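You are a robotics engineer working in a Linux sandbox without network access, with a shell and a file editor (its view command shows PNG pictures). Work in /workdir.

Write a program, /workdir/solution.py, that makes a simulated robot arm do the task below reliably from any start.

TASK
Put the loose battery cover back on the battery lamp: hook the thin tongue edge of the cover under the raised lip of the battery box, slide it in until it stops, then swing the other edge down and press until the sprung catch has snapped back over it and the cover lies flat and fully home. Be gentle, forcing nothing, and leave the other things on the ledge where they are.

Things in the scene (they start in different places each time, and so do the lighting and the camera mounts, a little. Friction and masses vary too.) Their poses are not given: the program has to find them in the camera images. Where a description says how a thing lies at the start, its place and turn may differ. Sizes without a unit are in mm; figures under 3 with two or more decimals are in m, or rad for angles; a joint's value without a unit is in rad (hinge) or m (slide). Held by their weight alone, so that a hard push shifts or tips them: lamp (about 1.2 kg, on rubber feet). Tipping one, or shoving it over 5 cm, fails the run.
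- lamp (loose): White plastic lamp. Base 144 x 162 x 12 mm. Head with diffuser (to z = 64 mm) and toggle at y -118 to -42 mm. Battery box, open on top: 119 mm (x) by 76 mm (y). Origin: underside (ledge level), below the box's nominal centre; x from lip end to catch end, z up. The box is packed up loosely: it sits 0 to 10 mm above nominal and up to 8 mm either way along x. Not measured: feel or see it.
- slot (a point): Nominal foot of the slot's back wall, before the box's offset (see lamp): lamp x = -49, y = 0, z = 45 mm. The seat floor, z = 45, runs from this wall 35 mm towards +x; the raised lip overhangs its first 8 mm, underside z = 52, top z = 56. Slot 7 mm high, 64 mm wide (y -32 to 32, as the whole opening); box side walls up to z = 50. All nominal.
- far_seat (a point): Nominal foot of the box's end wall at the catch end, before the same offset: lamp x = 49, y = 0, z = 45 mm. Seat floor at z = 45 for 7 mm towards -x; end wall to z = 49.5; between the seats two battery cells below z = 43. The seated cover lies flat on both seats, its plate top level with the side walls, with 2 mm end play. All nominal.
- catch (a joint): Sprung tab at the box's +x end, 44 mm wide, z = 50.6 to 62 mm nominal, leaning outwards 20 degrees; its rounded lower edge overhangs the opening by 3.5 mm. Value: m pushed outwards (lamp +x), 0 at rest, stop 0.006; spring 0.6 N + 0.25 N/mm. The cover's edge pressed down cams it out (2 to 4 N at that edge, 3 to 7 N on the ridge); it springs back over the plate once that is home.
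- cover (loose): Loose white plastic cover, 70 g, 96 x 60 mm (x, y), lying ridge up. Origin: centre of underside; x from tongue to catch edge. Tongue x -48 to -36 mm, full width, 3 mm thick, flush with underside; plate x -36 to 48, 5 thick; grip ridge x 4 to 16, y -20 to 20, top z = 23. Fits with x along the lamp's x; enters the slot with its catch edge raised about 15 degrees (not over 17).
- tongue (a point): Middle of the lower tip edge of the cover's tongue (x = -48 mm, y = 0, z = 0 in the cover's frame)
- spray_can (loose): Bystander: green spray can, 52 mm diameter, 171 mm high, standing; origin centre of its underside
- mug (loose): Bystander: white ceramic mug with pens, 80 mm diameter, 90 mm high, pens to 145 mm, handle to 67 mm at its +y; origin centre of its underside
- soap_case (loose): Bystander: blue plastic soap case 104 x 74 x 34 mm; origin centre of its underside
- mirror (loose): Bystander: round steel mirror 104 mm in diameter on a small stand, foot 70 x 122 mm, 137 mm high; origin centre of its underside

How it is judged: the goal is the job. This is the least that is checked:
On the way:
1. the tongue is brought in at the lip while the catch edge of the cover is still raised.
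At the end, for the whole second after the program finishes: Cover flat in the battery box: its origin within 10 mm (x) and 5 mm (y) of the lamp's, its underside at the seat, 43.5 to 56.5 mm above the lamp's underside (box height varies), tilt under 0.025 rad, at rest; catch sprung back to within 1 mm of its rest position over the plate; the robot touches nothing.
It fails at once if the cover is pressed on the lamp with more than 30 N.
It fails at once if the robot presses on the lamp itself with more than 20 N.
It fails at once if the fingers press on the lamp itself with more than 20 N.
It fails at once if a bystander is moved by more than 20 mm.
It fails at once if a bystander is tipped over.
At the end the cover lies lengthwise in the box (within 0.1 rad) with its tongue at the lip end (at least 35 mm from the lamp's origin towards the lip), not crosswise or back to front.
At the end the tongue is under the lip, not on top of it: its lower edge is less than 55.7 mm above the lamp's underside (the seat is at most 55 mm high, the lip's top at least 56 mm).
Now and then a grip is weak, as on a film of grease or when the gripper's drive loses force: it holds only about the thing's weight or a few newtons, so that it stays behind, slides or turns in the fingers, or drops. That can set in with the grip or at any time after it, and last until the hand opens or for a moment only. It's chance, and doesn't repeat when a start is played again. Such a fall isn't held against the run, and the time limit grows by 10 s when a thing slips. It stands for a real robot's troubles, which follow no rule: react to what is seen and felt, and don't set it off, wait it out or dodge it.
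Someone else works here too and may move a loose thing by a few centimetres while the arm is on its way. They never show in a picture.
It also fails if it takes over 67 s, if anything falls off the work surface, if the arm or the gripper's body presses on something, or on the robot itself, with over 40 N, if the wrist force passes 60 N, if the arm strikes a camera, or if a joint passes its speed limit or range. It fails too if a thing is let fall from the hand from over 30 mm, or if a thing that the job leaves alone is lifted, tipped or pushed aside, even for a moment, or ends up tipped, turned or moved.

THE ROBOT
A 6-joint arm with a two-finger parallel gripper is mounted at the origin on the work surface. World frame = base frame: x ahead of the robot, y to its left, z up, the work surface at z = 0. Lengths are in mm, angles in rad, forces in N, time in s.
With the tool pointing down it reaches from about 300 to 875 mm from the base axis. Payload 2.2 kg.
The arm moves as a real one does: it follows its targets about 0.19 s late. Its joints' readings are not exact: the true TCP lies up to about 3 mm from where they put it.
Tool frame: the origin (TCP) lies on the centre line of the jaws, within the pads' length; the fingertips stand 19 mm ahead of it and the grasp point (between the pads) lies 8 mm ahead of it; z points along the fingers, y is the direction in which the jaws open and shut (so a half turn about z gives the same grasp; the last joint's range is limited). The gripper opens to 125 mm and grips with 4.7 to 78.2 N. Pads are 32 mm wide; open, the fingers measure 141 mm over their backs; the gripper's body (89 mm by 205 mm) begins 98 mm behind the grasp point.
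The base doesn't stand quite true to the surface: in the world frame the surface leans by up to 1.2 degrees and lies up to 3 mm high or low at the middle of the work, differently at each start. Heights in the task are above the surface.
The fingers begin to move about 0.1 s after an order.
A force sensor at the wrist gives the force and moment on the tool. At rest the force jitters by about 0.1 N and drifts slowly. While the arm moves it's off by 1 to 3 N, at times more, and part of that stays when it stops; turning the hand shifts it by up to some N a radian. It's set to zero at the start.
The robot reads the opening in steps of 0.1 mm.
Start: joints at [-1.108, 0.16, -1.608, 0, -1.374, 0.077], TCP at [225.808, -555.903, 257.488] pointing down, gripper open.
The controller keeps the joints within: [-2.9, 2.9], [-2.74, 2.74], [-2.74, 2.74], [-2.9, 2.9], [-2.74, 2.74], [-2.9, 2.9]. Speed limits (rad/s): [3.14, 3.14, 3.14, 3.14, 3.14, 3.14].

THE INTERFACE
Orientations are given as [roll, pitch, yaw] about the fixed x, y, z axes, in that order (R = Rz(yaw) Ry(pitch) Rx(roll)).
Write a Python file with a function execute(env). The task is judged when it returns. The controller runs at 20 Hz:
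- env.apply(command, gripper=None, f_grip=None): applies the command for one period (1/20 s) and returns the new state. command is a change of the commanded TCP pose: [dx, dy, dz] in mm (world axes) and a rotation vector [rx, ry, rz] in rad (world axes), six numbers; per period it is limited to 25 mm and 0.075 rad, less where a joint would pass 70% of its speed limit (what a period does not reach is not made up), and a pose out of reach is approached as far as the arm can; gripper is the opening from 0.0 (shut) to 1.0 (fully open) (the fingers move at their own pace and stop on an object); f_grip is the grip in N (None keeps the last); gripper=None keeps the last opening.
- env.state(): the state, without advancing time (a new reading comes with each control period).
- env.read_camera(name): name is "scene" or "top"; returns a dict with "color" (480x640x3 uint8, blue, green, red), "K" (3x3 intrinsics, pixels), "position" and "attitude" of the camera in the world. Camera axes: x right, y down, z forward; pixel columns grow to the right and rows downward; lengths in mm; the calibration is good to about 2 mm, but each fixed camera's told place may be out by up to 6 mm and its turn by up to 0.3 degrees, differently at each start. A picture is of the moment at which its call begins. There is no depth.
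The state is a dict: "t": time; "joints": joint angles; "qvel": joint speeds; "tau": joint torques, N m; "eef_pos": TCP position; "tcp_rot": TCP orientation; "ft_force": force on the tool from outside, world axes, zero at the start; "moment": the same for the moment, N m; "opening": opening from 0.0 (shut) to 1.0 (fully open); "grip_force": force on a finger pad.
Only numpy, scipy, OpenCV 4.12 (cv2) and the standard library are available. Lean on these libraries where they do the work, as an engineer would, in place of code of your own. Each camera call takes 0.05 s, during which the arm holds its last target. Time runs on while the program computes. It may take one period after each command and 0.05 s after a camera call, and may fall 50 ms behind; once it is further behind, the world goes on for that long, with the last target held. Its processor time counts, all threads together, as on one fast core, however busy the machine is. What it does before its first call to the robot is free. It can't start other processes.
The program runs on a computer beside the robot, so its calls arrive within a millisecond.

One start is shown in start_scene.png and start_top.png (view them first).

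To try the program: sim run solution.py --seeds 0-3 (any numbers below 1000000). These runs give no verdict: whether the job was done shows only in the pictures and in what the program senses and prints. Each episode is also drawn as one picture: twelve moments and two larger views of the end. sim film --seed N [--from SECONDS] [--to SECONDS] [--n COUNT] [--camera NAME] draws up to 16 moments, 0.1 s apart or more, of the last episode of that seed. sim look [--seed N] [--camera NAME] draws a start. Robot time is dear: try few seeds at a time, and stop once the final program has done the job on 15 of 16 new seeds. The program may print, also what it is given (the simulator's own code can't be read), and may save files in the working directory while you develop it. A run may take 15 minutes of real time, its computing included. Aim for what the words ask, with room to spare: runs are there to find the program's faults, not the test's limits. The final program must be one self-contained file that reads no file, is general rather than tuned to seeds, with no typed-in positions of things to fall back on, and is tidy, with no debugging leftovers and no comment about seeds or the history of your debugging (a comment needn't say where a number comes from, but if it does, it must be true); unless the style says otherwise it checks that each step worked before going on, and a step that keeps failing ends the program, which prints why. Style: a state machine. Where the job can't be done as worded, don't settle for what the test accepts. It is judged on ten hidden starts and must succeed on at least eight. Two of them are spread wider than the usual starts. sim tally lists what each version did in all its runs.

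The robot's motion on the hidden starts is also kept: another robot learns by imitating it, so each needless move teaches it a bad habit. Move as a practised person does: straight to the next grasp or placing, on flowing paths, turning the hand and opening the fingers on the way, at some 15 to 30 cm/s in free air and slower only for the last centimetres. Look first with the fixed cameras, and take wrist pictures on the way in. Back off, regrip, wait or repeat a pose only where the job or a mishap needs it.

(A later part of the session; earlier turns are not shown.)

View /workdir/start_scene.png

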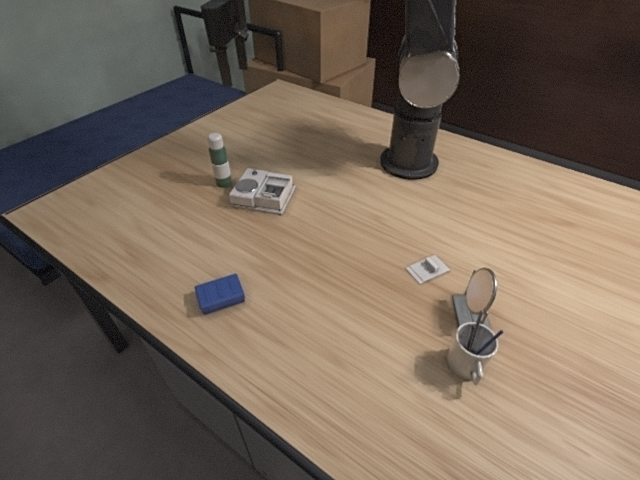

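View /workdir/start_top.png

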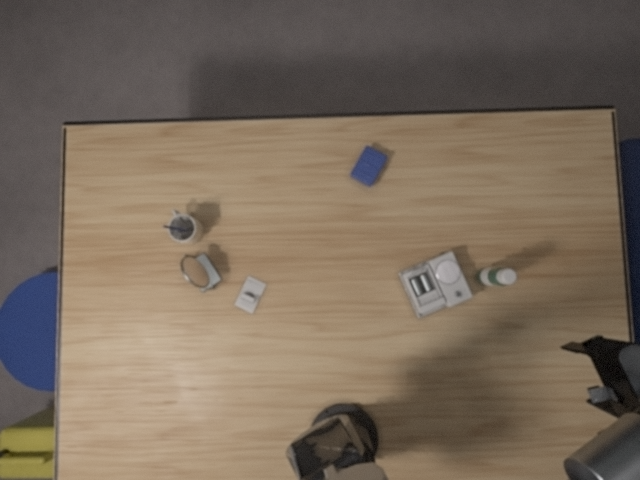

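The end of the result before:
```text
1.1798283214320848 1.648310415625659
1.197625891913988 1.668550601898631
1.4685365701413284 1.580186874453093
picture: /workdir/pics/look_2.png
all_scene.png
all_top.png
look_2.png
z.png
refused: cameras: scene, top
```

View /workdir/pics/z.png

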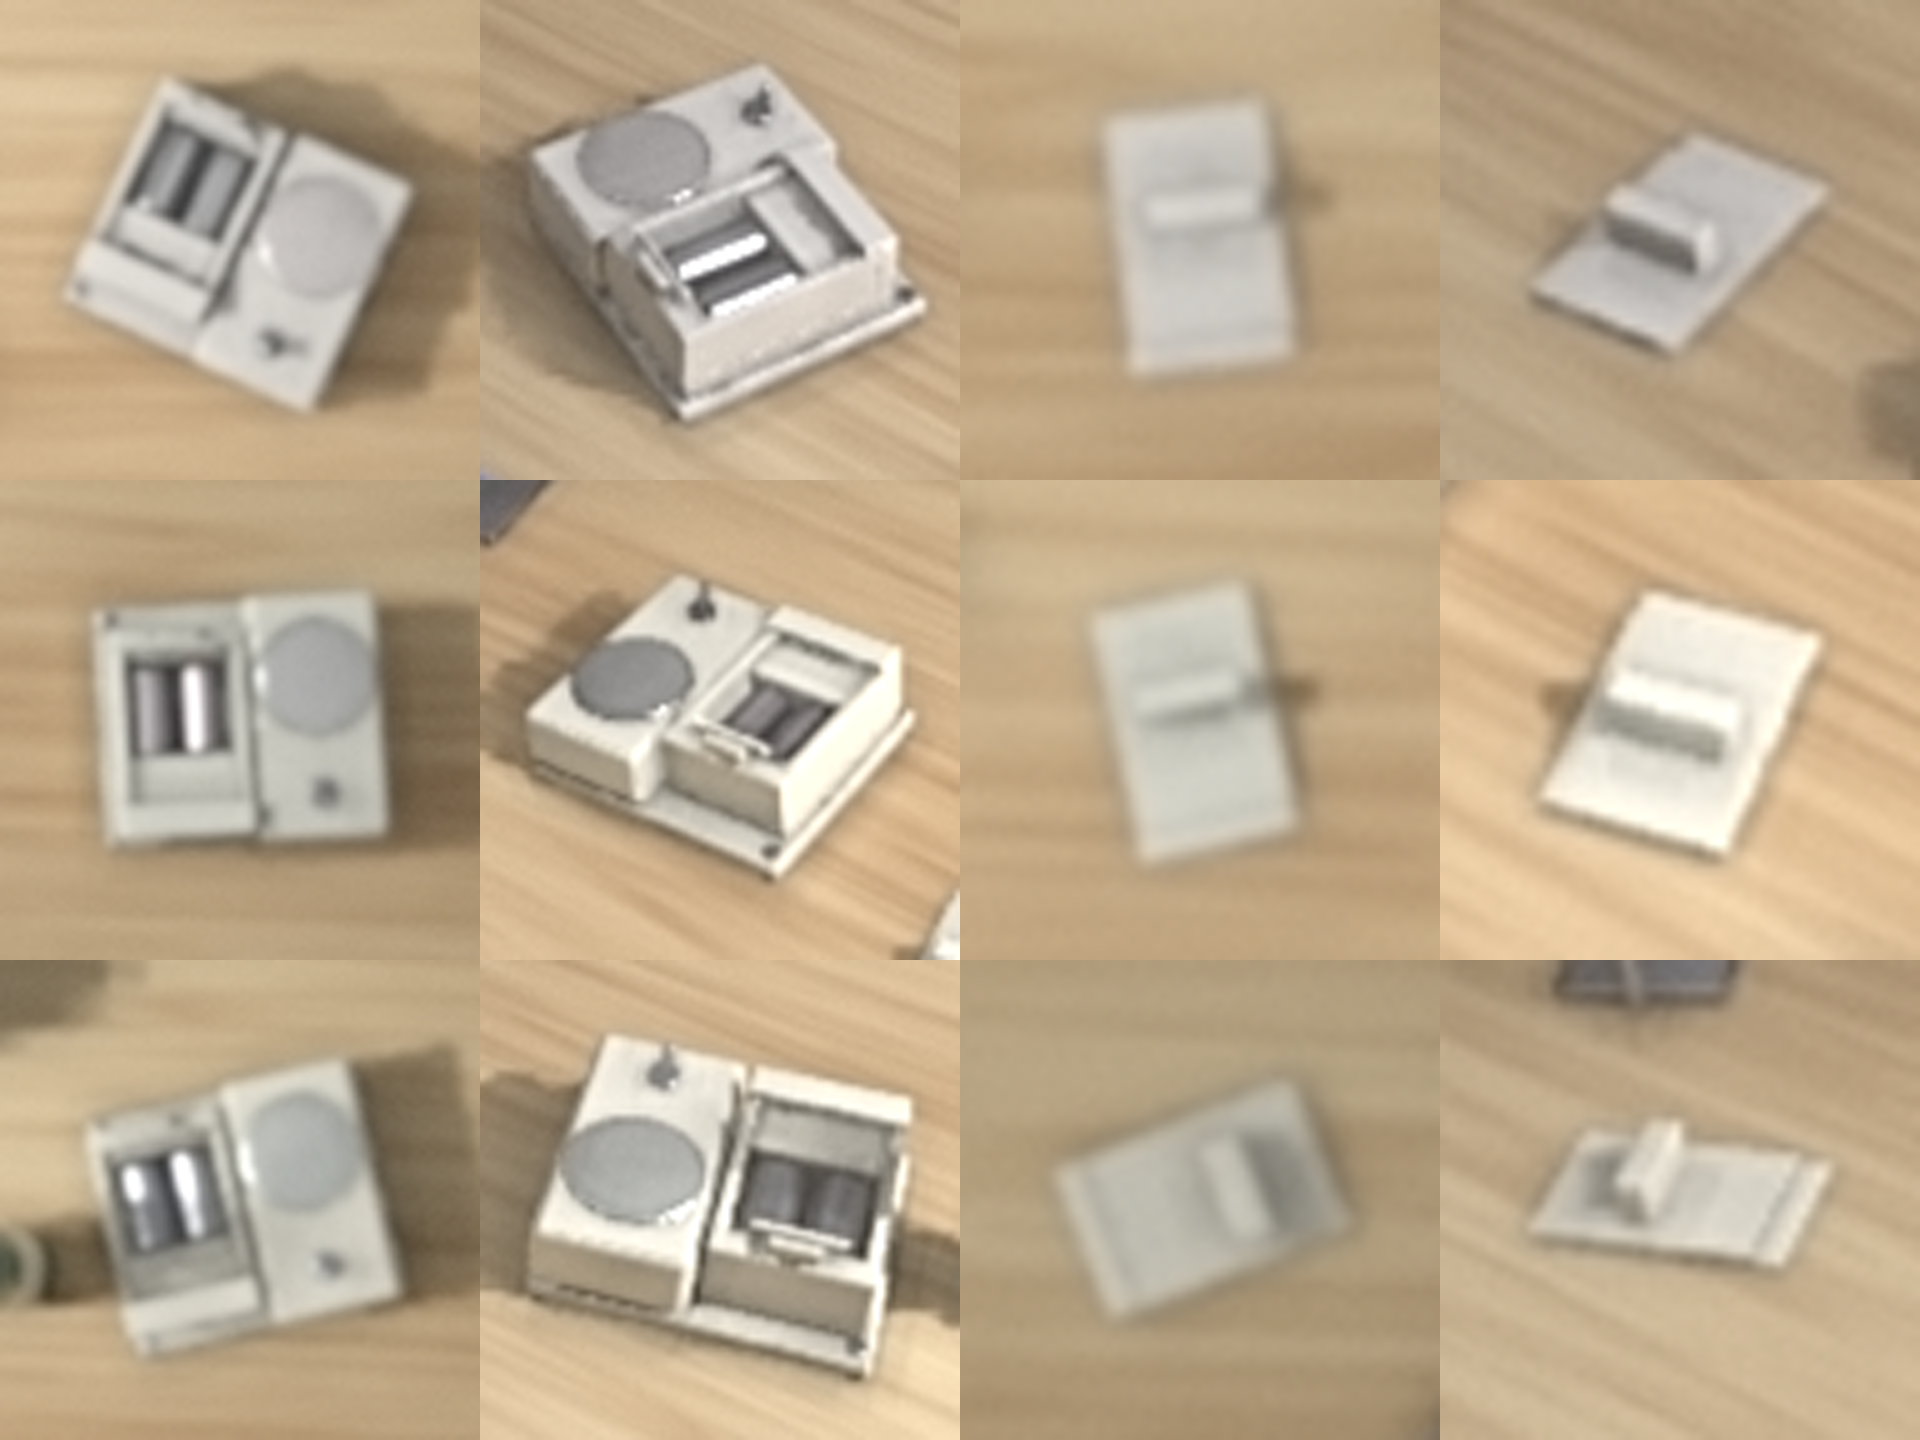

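```bash
cd /workdir; cat > chk.py <<'E'
import pickle,cv2,numpy as np
rows=[]
for s in (0,5,8):
    d=pickle.load(open(f'data/s{s}.pkl','rb'))
    r=[]
    for n in('top','scene'):
        im=d[n][0]['color'].astype(np.float32)
        ratio=(im[...,0]+1)/(im[...,2]+1)
        r.append(np.clip((ratio-0.5)*400,0,255))
        print(s,n,np.median(im[200:350,150:500].reshape(-1,3),0), np.percentile(ratio[200:350,150:500],[1,10,50,80]))
    rows.append(np.hstack(r))
    t=np.mean([c['color'] for c in d['top']],0)[...,2]
    xs=np.arange(80,590,10); ys=[]
    for x in xs:
        p=t[100:145,x-2:x+3].mean(1); g=np.gradient(p); i=g.argmax(); ys.append(100+i+0.5*(g[i-1]-g[i+1])/(g[i-1]-2*g[i]+g[i+1]))
    c=np.polyfit((xs-320)/255,ys,2); print('curv',c,np.std(ys-np.polyval(c,(xs-320)/255)))
    ys=np.arange(140,470,10); xs=[]
    for y in ys:
        p=t[y-1:y+2,570:639].mean(0); g=-np.gradient(p); i=g[1:-1].argmax()+1; xs.append(570+i+0.5*(g[i-1]-g[i+1])/(g[i-1]-2*g[i]+g[i+1]))
    k=(ys<330); c=np.polyfit((ys[k]-240)/100,np.array(xs)[k],2);print('curv side',c)
cv2.imwrite('pics/z.png',np.vstack(rows))
E
python3 chk.py
```

View /workdir/pics/z.png

```text
0 top [109. 137. 156.] [0.63157892 0.66216218 0.6964286  0.71891892]
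0 scene [108. 131. 148.] [0.66071427 0.69402987 0.72560978 0.75274724]
curv [ -0.21807757  -0.40452571 120.80806218] 0.09760139941517468
curv side [4.29307402e-02 6.42565402e+00 6.09043667e+02]
5 top [ 93. 117. 134.] [0.63414633 0.66176468 0.69343066 0.719697  ]
5 scene [107. 131. 154.] [0.63358778 0.66013074 0.6918239  0.71428573]
curv [ -0.56235769  -0.90381027 119.8566795 ] 0.7746164116069832
curv side [-5.67361579e-02  6.68780623e+00  6.04000026e+02]
8 top [100. 127. 144.] [0.63025212 0.65693432 0.69343066 0.71794873]
8 scene [117. 143. 162.] [0.66371679 0.68862277 0.71875    0.74251497]
curv [ -0.28171275   8.89740246 121.21442267] 0.0931316226239942
curv side [1.14172615e-01 2.23392229e+00 6.00219072e+02]
[ WARN:0@0.191] global loadsave.cpp:1063 imwrite_ Unsupported depth image for selected encoder is fallbacked to CV_8U.
```

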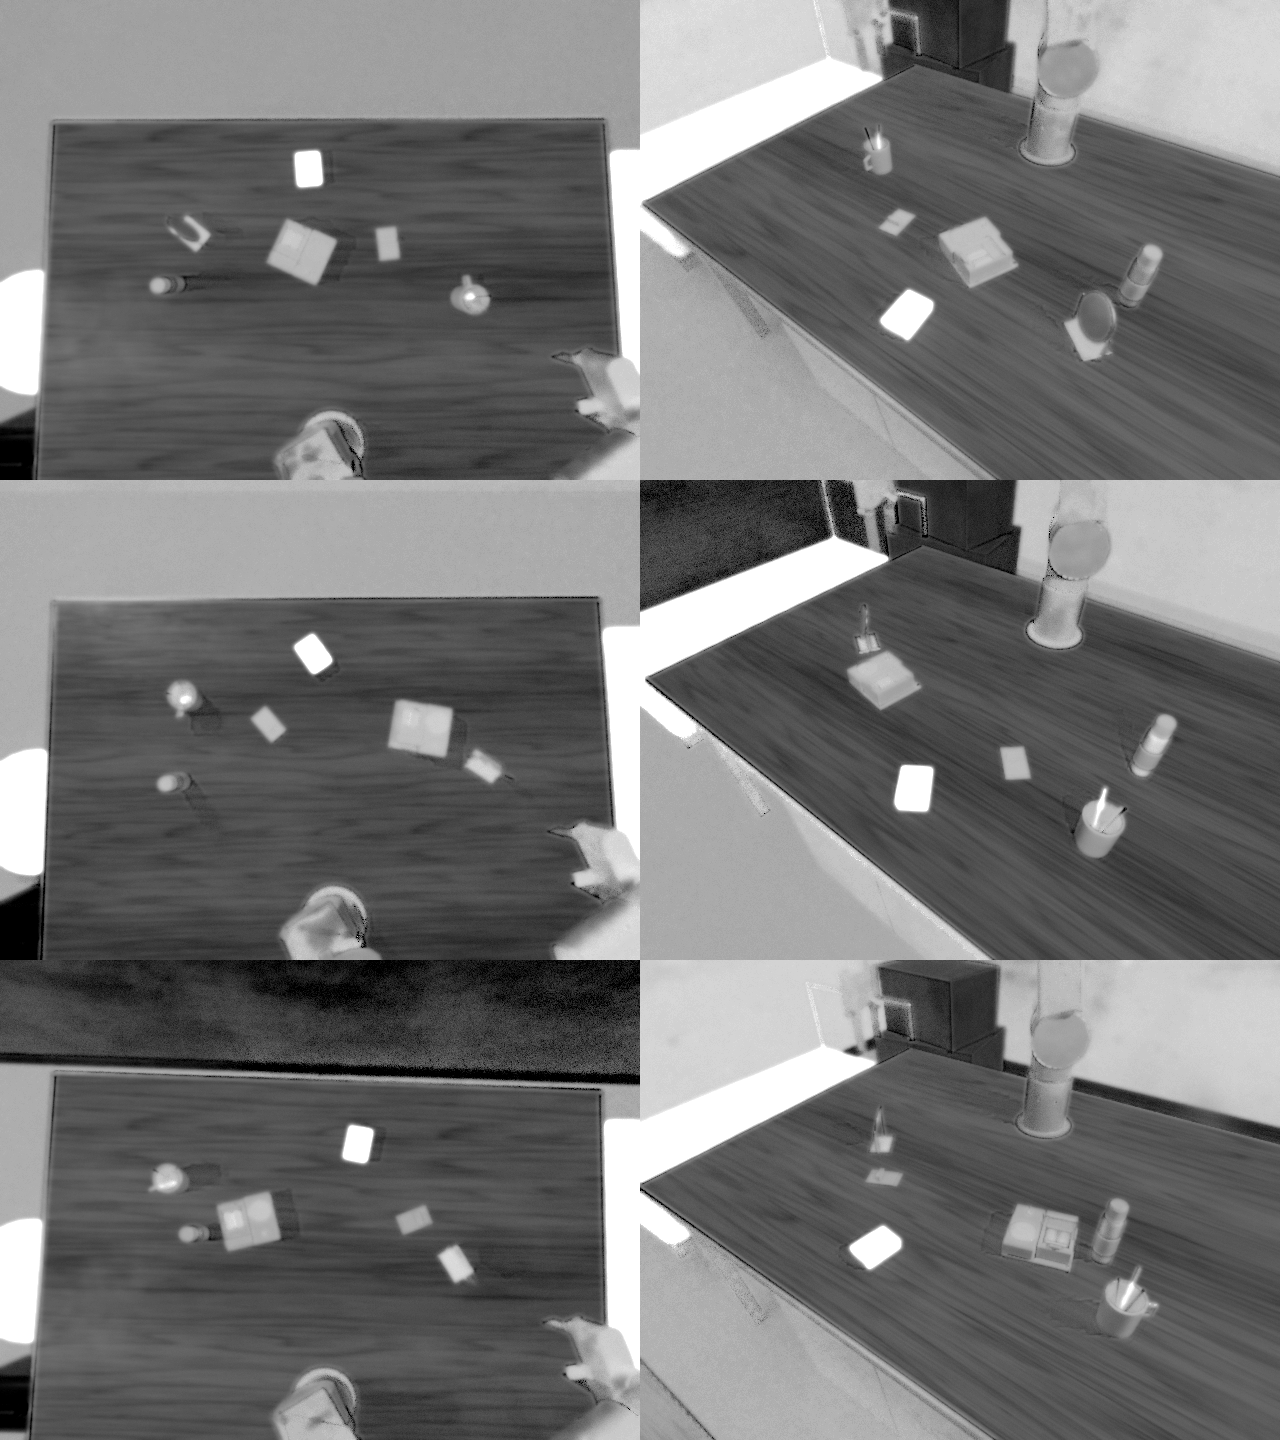

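```bash
cd /workdir; cat > vis0.py <<'E'
import numpy as np, cv2
from scipy.spatial.transform import Rotation as Rot
cv2.setNumThreads(1)
def rpy(r,p,y): return Rot.from_euler('xyz',[r,p,y]).as_matrix()
class View:
    def __init__(s,shot,name):
        s.name=name; s.K=shot['K']; s.pos=np.array(shot['position']); s.R=rpy(*shot['attitude'])
        im=shot['color'].astype(np.float32); s.im=im
        ratio=(im[...,0]+1)/(im[...,2]+1)
        g=np.stack(np.meshgrid(np.linspace(300,800,25),np.linspace(-450,450,40),[0.]),-1).reshape(-1,3)
        uv=np.clip(s.project(g).round().astype(int),0,[639,479])
        s.k=np.median(ratio[uv[:,1],uv[:,0]]); s.level=np.median(im[uv[:,1],uv[:,0],1])
        s.chroma=ratio/s.k-1
        s.feat=np.dstack([(im[...,0]-s.k*im[...,2])*3,im[...,1]])/s.level
    def project(s,P):
        q=(P-s.pos)@s.R
        return q[...,:2]/q[...,2:]*s.K[0,0]+s.K[:2,2]
    def back(s,uv,z):
        d=s.R@np.r_[(np.asarray(uv)-s.K[:2,2])/s.K[0,0],1]
        return s.pos+d*(z-s.pos[2])/d[2]
    def rectify(s,img,z,org,res,shape):
        H=s.K@s.R.T@np.array([[res,0,org[0]-s.pos[0]],[0,res,org[1]-s.pos[1]],[0,0,z-s.pos[2]]])
        return cv2.warpPerspective(img,H,shape,flags=cv2.INTER_LINEAR|cv2.WARP_INVERSE_MAP)
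def box(x0,x1,y0,y1,z0,z1):
    v=lambda *a:np.array(a,float)
    return [v((x0,y0,z1),(x1,y0,z1),(x1,y1,z1),(x0,y1,z1)),
      v((x1,y0,z0),(x1,y1,z0),(x1,y1,z1),(x1,y0,z1)),v((x0,y1,z0),(x0,y0,z0),(x0,y0,z1),(x0,y1,z1)),
      v((x1,y1,z0),(x0,y1,z0),(x0,y1,z1),(x1,y1,z1)),v((x0,y0,z0),(x1,y0,z0),(x1,y0,z1),(x0,y0,z1))]
def disc(x,y,z,r,n=16):
    a=np.arange(n)*2*np.pi/n
    return [np.c_[x+r*np.cos(a),y+r*np.sin(a),np.full(n,z)]]
SH=dict(hx0=-72,hx1=72,hz=60,bx0=-57,bx1=62,dx=32,dy=-80,dr=33,dz=64,tx=-45,ty=-80,tz=64,cz=38,lipy=38,cx0=-14,cx1=42,by1=44,ctop=52,cy=30,hy0=-118,hy1=-42,bz=12)
def lamp(S,dx,dz,eye):
    o=np.array([dx,0,dz]); B=lambda *a:[f+o for f in box(*a)]
    base=box(-72,72,-118,S['by1'],0,S['bz'])
    head=box(S['hx0'],S['hx1'],S['hy0'],S['hy1'],S['bz'],S['hz'])+disc(S['dx'],S['dy'],S['dz'],S['dr'])+disc(S['tx'],S['ty'],S['tz'],6,8)
    pit=B(-14,42,-32,32,30,S['cz'])[:1]
    cells=sum([B(S['cx0'],S['cx1'],a,a+S['cy']/3,30,S['cz'])[:1] for a in np.arange(-3,3)*S['cy']/3],[])
    walls=[B(S['bx0'],S['bx1'],32,38,12-dz,50),B(S['bx0'],S['bx1'],-38,-32,12-dz,50)]
    if eye[1]>0: walls=walls[::-1]
    lipend=B(S['bx0'],-49,-32,32,12-dz,50)+B(-49,-14,-32,32,30,45)[:2]
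    catchend=B(42,49,-32,32,30,45)+B(49,S['bx1'],-32,32,12-dz,49.5)
    lip=B(S['bx0'],-41,-S['lipy'],S['lipy'],52,56)
    inner=[f+o for f in [np.array([(-49,-32,45),(-49,32,45),(-49,32,52),(-49,-32,52)],float)]]
    catch=[np.array(f,float)+o for f in ([(45.5,-22,51),(49.6,-22,62),(49.6,22,62),(45.5,22,51)],[(49.6,-22,62),(S['ctop'],-22,61),(S['ctop'],22,61),(49.6,22,62)],[(S['ctop'],-22,61),(S['ctop']-3,-22,50),(S['ctop']-3,22,50),(S['ctop'],22,61)])]
    bx=pit+cells+walls[0]+lipend+inner+catchend+walls[1]+lip+catch
    return base+(head+bx if eye[1]>-40 else bx+head)
def cover(eye):
    t,p=box(-48,-36,-30,30,0,3),box(-36,48,-30,30,0,5)
    return (t+p if eye[0]>-36 else p+t)+box(4,16,-20,20,5,23)
SS=4
def labels(view,faces,R,t,shift,roi):
    eye=(view.pos-t)@R
    V=np.concatenate(faces); n=np.cumsum([0]+[len(f) for f in faces])
    uv=((view.project(V@R.T+t)+shift-roi[:2]+0.5)*SS-0.5)
    a,b,c=V[n[:-1]],V[n[:-1]+1],V[n[:-1]+2]
    vis=(np.cross(b-a,c-b)*(eye-a)).sum(1)>0
    pts=np.round(uv*16).astype(np.int32)
    L=np.zeros((roi[3]*SS,roi[2]*SS),np.uint8)
    for i in np.flatnonzero(vis): cv2.fillConvexPoly(L,pts[n[i]:n[i+1]],int(i+1),8,4)
    return L
BLUR={'top':0.9,'scene':0.55}
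def shade(L,col,view):
    h,w=L.shape
    lut=np.zeros((256,2),np.float32); lut[:len(col)]=col
    im=np.dstack([cv2.resize(cv2.LUT(L,lut[:,k].copy()),(w//SS,h//SS),interpolation=cv2.INTER_AREA) for k in(0,1)])
    return cv2.GaussianBlur(im,(0,0),BLUR[view.name])
def linearise(view,draw,p,steps,roi,wold=None):
    L=draw(view,p,roi); w,h=roi[2:]
    used=np.flatnonzero(np.bincount(L.ravel())); m=np.zeros(256,int); m[used]=np.arange(len(used)); n=len(used)
    idx=(np.arange(h*SS)[:,None]//SS*w+np.arange(w*SS)//SS)*n+m[L]
    A=np.bincount(idx.ravel(),minlength=w*h*n).reshape(h,w,n).astype(np.float32)/SS**2
    A=cv2.GaussianBlur(A,(0,0),BLUR[view.name])
    obs=view.feat[roi[1]:roi[1]+h,roi[0]:roi[0]+w]
    near=cv2.dilate((A[...,0]<0.5).astype(np.uint8),np.ones((7,7)))>0
    W0=np.stack([near,A[...,0]<0.1],-1)[near].astype(np.float32)
    A=A[near]; y=obs[near]; W=W0; col=np.zeros((used[-1]+1,2),np.float32)
    for it in range(2):
        for k in(0,1):
            Aw=A*W[:,k:k+1]; mean=np.average(y[:,k],weights=W[:,k])
            col[used,k]=np.linalg.solve(Aw.T@A+0.05*np.eye(n),Aw.T@y[:,k]+0.05*mean)
        r=y-A@col[used]; W=W0/(1+(r/0.12)**2)
    J=np.zeros((r.size,len(p)),np.float32)
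    for i in np.flatnonzero(steps):
        e=np.zeros(len(p)); e[i]=steps[i]
        J[:,i]=(shade(draw(view,p+e,roi),col,view)-shade(draw(view,p-e,roi),col,view))[near].ravel()/(2*steps[i])
    Jw=J*W.reshape(-1,1)/0.15**2
    cost=(W0*np.log1p((r/0.12)**2)).sum()/W0.sum()
    return Jw.T@J,Jw.T@r.ravel(),cost,(obs,shade(L,col,view))
E
cat > shape.py <<'E'
from vis0 import *
import pickle,time
C=[(302,251),(418,250),(281,268),(381,252),(312,250),(421,248),(253,278),(385,242),(248,260),(397,266),(298,256),(274,245)]
Y=[-26,25,-20,2,-22,-7,-4,-11,13,15,-18,-27]
keys=list(SH)
def draw(v,p,roi):
    R=rpy(p[4],p[5],p[3]); t=p[:3]; S=dict(zip(keys,p[10:]))
    return labels(v,lamp(S,p[6],p[7],(v.pos-t)@R),R,t,p[8:10]*(1 if v.name=='scene' else 0),roi)
D=[];P=[]
for s in range(12):
    d=pickle.load(open(f'data/s{s}.pkl','rb')); vs=[View(d[n][0],n) for n in('top','scene')]
    y=np.radians(Y[s]); c=vs[0].back(C[s],35); t=c-rpy(0,0,y)@[0,-37,35]
    D.append(vs); P.append(np.r_[t,y,0,0,0,5,0,0])
sh=np.array(list(SH.values()),float); sh0=sh.copy()
st=np.r_[1,1,1,.015,.015,.015,1,1,.4,.4]; sig=np.r_[1e3,1e3,5,1,.012,.012,5,3,3,3]
for it in range(30):
    Hs=np.diag(np.full(len(sh),1/25.)); gs=(sh0-sh)/25; back=[];pics=[];cs=[]
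    for s in range(12):
        p=np.r_[P[s],sh]; H=0;g=0;pp=[]
        for v in D[s]:
            c=v.project(p[:3]+rpy(0,0,p[3])@[0,-37,30]).astype(int); roi=np.r_[c-56,112,112]
            h,gg,cost,pic=linearise(v,draw,p,np.r_[st,np.full(len(sh),1.*(it>=18))],roi); H=H+h;g=g+gg;pp+=[pic[0][...,1],pic[1][...,1]];cs.append(cost)
        pics.append(np.hstack(pp))
        mu=np.r_[P[s][:2],0,P[s][3],0,0,0,5,0,0]
        A=H[:10,:10]+np.diag(sig**-2.); a=g[:10]+(mu-P[s])/sig**2; B=H[:10,10:]; Ai=np.linalg.inv(A)
        Hs=Hs+H[10:,10:]-B.T@Ai@B; gs=gs+g[10:]-B.T@Ai@a; back.append((Ai,a,B))
    ds=np.linalg.solve(Hs,gs); sh+=ds
    for s,(Ai,a,B) in enumerate(back): P[s]=P[s]+Ai@(a-B@ds)*1.3
    print(it,np.mean(cs))
np.set_printoptions(precision=3,suppress=True,linewidth=150)
print(np.array(P)); print({k:round(float(x),1) for k,x in zip(keys,sh)})
im=np.hstack([np.vstack(pics[:4]),np.vstack(pics[5:9])])
cv2.imwrite('pics/z.png',cv2.resize(np.clip(im*150,0,255).astype('uint8'),None,fx=2.2,fy=2.2,interpolation=cv2.INTER_CUBIC))
E
time OPENBLAS_NUM_THREADS=1 python3 shape.py
```

View /workdir/pics/z.png

```text
0 0.64494675
1 0.60654604
2 0.5791349
3 0.5553687
4 0.53545606
5 0.5195601
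6 0.5103572
7 0.49686027
8 0.48551488
9 0.4765594
10 0.46892843
11 0.4616431
12 0.4567382
13 0.45177507
14 0.44833112
15 0.44520667
16 0.44335452
17 0.4390508
18 0.43752107
19 0.41343334
20 0.39493927
21 0.3797045
22 0.3681275
23 0.35944855
24 0.35205483
25 0.34459242
26 0.33956695
27 0.33468127
28 0.33022293
29 0.32804278
[[ 570.55   117.63    -6.438   -0.429   -0.027   -0.015    9.849   14.374    2.457   -4.138]
 [ 534.208 -208.361   -9.893    0.412    0.015   -0.034   -6.369    4.454   -3.616   -1.935]
 [ 519.33   189.278  -12.133   -0.379    0.052    0.018    0.024    1.644    2.133   -4.145]
 [ 535.352  -86.193   -7.891    0.065    0.021    0.005   -9.011   -0.055    0.523    0.022]
 [ 573.876  113.767   -6.157   -0.39     0.032    0.027   -1.177    4.605   -0.535   -3.291]
 [ 556.435 -227.421  -16.694   -0.201    0.053    0.009    8.336    2.237   -1.614   -3.58 ]
 [ 481.021  259.875   -7.031   -0.109   -0.015    0.018   -3.734    5.102   -0.275   -0.416]
 [ 595.596  -96.518   -8.667   -0.246    0.048    0.      -0.011   -0.539    1.708   -3.005]
 [ 508.569  270.558   -7.442    0.255    0.004    0.007   -2.081    1.95    -0.224    0.184]
 [ 500.201 -153.36    -4.936    0.24    -0.002    0.021    0.659    6.2      2.774   -1.685]
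 [ 524.197  129.251  -14.731   -0.331    0.029    0.037    5.028    4.958    1.051   -3.67 ]
 [ 584.329  228.343  -11.643   -0.43     0.031    0.007    1.21    -0.105   -2.192   -1.998]]
{'hx0': -70.4, 'hx1': 71.6, 'hz': 50.8, 'bx0': -60.4, 'bx1': 60.3, 'dx': 22.3, 'dy': -79.7, 'dr': 36.1, 'dz': 53.7, 'tx': -45.2, 'ty': -81.6, 'tz': 55.5, 'cz': 41.6, 'lipy': 38.0, 'cx0': -12.2, 'cx1': 41.3, 'by1': 43.1, 'ctop': 51.6, 'cy': 28.1, 'hy0': -115.4, 'hy1': -42.0, 'bz': 12.3}

real	0m50.816s
user	0m50.227s
sys	0m0.303s
```

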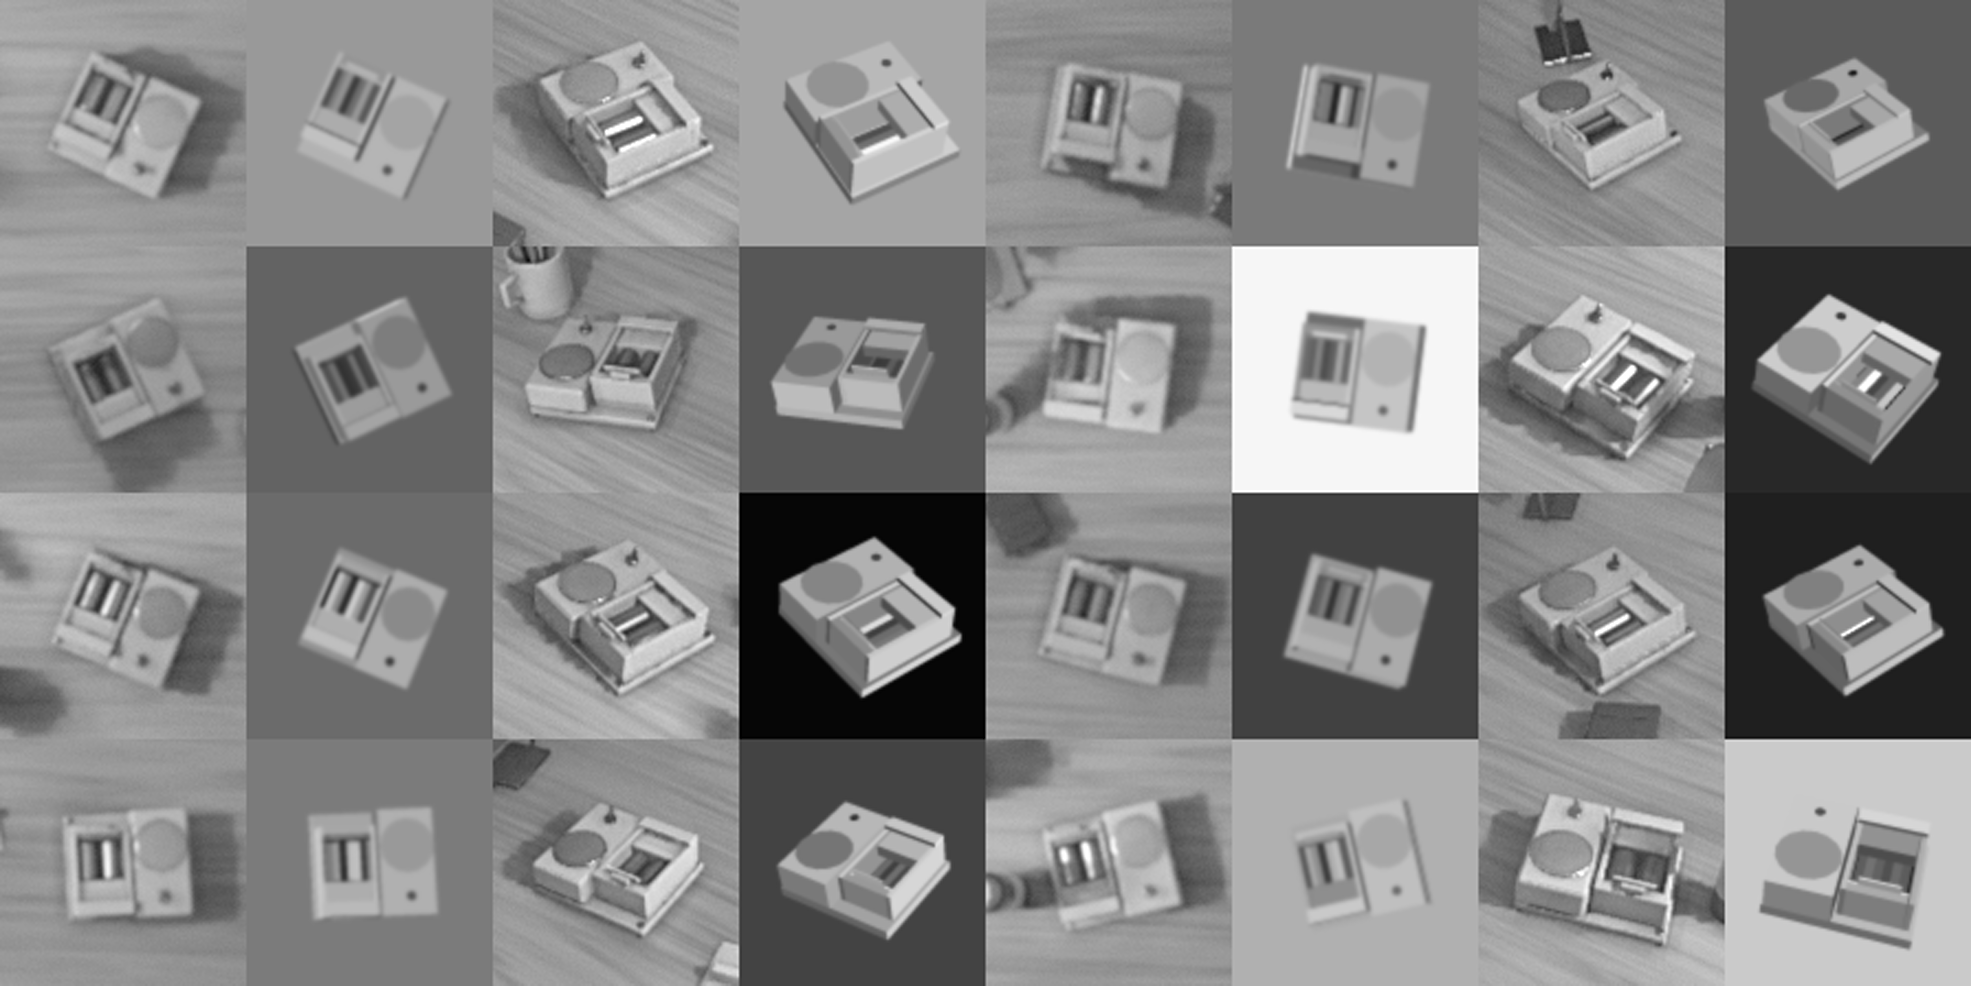

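```bash
cd /workdir; python3 - <<'E'
s=open('vis0.py').read()
s=s[:s.index('def linearise')]+'''
def linearise(view,draw,p,steps,roi,sc=0.12):
    L,grp=draw(view,p,roi); w,h=roi[2:]
    used=np.flatnonzero(np.bincount(L.ravel())); m=np.zeros(256,int); m[used]=np.arange(len(used)); n=len(used)
    idx=(np.arange(h*SS)[:,None]//SS*w+np.arange(w*SS)//SS)*n+m[L]
    A=np.bincount(idx.ravel(),minlength=w*h*n).reshape(h,w,n).astype(np.float32)/SS**2
    A=cv2.GaussianBlur(A,(0,0),BLUR[view.name])
    obs=view.feat[roi[1]:roi[1]+h,roi[0]:roi[0]+w]
    near=cv2.dilate((A[...,0]<0.5).astype(np.uint8),np.ones((7,7)))>0
    W0=np.stack([near,A[...,0]<0.1],-1)[near].astype(np.float32)
    A=A[near]; y=obs[near]; W=W0; col=np.zeros((used[-1]+1,2),np.float32)
    g=np.r_[-1,grp][used]; same=(g[:,None]==g)*A.sum(0); D=np.eye(n)-same/same.sum(1,keepdims=True)
    reg=D.T@D*REG+1e-3*np.eye(n)
    for it in range(2):
        N=[]
        for k in(0,1):
            Aw=A*W[:,k:k+1]; N.append((np.linalg.inv(Aw.T@A+reg*(4 if k==0 else 1)),Aw))
            col[used,k]=N[k][0]@(Aw.T@y[:,k])
        r=y-A@col[used]; Wp=W; W=W0/(1+(r/sc)**2)
    J=np.zeros((len(r),2,len(p)),np.float32)
    for i in np.flatnonzero(steps):
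        e=np.zeros(len(p)); e[i]=steps[i]
        J[:,:,i]=(shade(draw(view,p+e,roi)[0],col,view)-shade(draw(view,p-e,roi)[0],col,view))[near]/(2*steps[i])
    H=0;gr=0
    for k in(0,1):
        Jk=J[:,k]; B=N[k][1].T@Jk
        H=H+(Jk*Wp[:,k:k+1]).T@Jk-B.T@N[k][0]@B; gr=gr+Jk.T@(Wp[:,k]*r[:,k])
    cost=(W0*np.log1p((r/sc)**2)).sum()/W0.sum()
    return H/0.15**2,gr/0.15**2,cost,(obs,shade(L,col,view))
REG=8
'''
s=s.replace("    vis=(np.cross(b-a,c-b)*(eye-a)).sum(1)>0","    nr=np.cross(b-a,c-b); vis=(nr*(eye-a)).sum(1)>0\n    ax=np.abs(nr).argmax(1); grp=ax*2+(nr[np.arange(len(nr)),ax]>0)\n    ln=np.diff(n); grp=np.where(ln!=4,10+np.arange(len(ln)),grp)")
s=s.replace("8,4)\n    return L","8,4)\n    return L,grp")
s=s.replace("cells=sum([B(S['cx0'],S['cx1'],a,a+S['cy']/3,30,S['cz'])[:1] for a in np.arange(-3,3)*S['cy']/3],[])","cells=[np.vstack([f,f[-1]]) for f in sum([B(S['cx0'],S['cx1'],a,a+S['cy']/3,30,S['cz'])[:1] for a in np.arange(-3,3)*S['cy']/3],[])]\n    pit=[np.vstack([pit[0],pit[0][-1]])]")
s=s.replace("hz=60,bx0=-57,bx1=62,dx=32,dy=-80,dr=33,dz=64,tx=-45,ty=-80,tz=64,cz=38","hz=52,bx0=-60,bx1=59,dx=22,dy=-80,dr=35,dz=56,tx=-45,ty=-80,tz=56,cz=40")
open('vis0.py','w').write(s)
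s=open('shape.py').read()
s=s.replace("*1.3","").replace("it>=18","it>=8").replace("range(30)","range(24)").replace("sig=np.r_[1e3,1e3,5,1,.012,.012,5,3,3,3]","sig=np.r_[1e3,1e3,2,1,.005,.005,5,3,2,2]")
open('shape.py','w').write(s)
E
time OPENBLAS_NUM_THREADS=1 python3 shape.py
```

View /workdir/pics/z.png

```text
0 0.63601416
1 0.5835546
2 0.5425382
3 0.51133627
4 0.48590574
5 0.46684554
6 0.45062947
7 0.4417169
8 0.43317422
9 0.40638137
10 0.39276674
11 0.3816707
12 0.3723437
13 0.36723292
14 0.3643317
15 0.36147574
16 0.36051932
17 0.35932383
18 0.35775372
19 0.3562355
20 0.35563794
21 0.35421515
22 0.35341635
23 0.35153982
[[ 571.181  119.545   -3.48    -0.426   -0.015   -0.015    9.974    6.393    2.201   -5.612]
 [ 534.047 -208.549   -3.597    0.407    0.005   -0.004   -4.875    5.057   -3.108   -0.961]
 [ 518.648  188.226   -9.111   -0.362    0.008   -0.015    7.337    8.902    2.093   -3.619]
 [ 536.067  -87.935   -5.875    0.067    0.004   -0.007   -6.26    -0.368    1.299   -0.277]
 [ 573.897  113.676   -7.1     -0.375   -0.003    0.004    2.127    4.552   -0.252   -4.295]
 [ 555.987 -225.992   -4.606   -0.202    0.022    0.005    7.986    0.267   -2.105   -0.955]
 [ 481.221  262.258   -6.112   -0.106   -0.006    0.005   -3.274   -0.204   -0.557   -1.935]
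 [ 595.615  -97.674   -5.298   -0.24     0.02    -0.015    1.341   -0.412    1.929   -2.609]
 [ 508.743  271.112   -2.201    0.248   -0.002    0.001   -0.251    0.648   -0.608    0.743]
 [ 500.38  -153.549   -1.96     0.248    0.011   -0.002    2.358   -0.663    2.995   -3.073]
 [ 524.537  129.459   -4.061   -0.313   -0.002    0.005    9.214    4.472    1.142   -1.477]
 [ 584.512  229.3    -13.476   -0.422   -0.001   -0.011    6.303    7.065   -2.659   -3.425]]
{'hx0': -70.5, 'hx1': 71.8, 'hz': 45.2, 'bx0': -61.0, 'bx1': 60.4, 'dx': 22.7, 'dy': -80.2, 'dr': 36.1, 'dz': 48.4, 'tx': -44.6, 'ty': -82.7, 'tz': 50.2, 'cz': 46.3, 'lipy': 38.4, 'cx0': -11.9, 'cx1': 35.8, 'by1': 43.7, 'ctop': 52.7, 'cy': 23.4, 'hy0': -115.8, 'hy1': -43.0, 'bz': 10.6}

real	0m51.974s
user	0m51.487s
sys	0m0.290s
```

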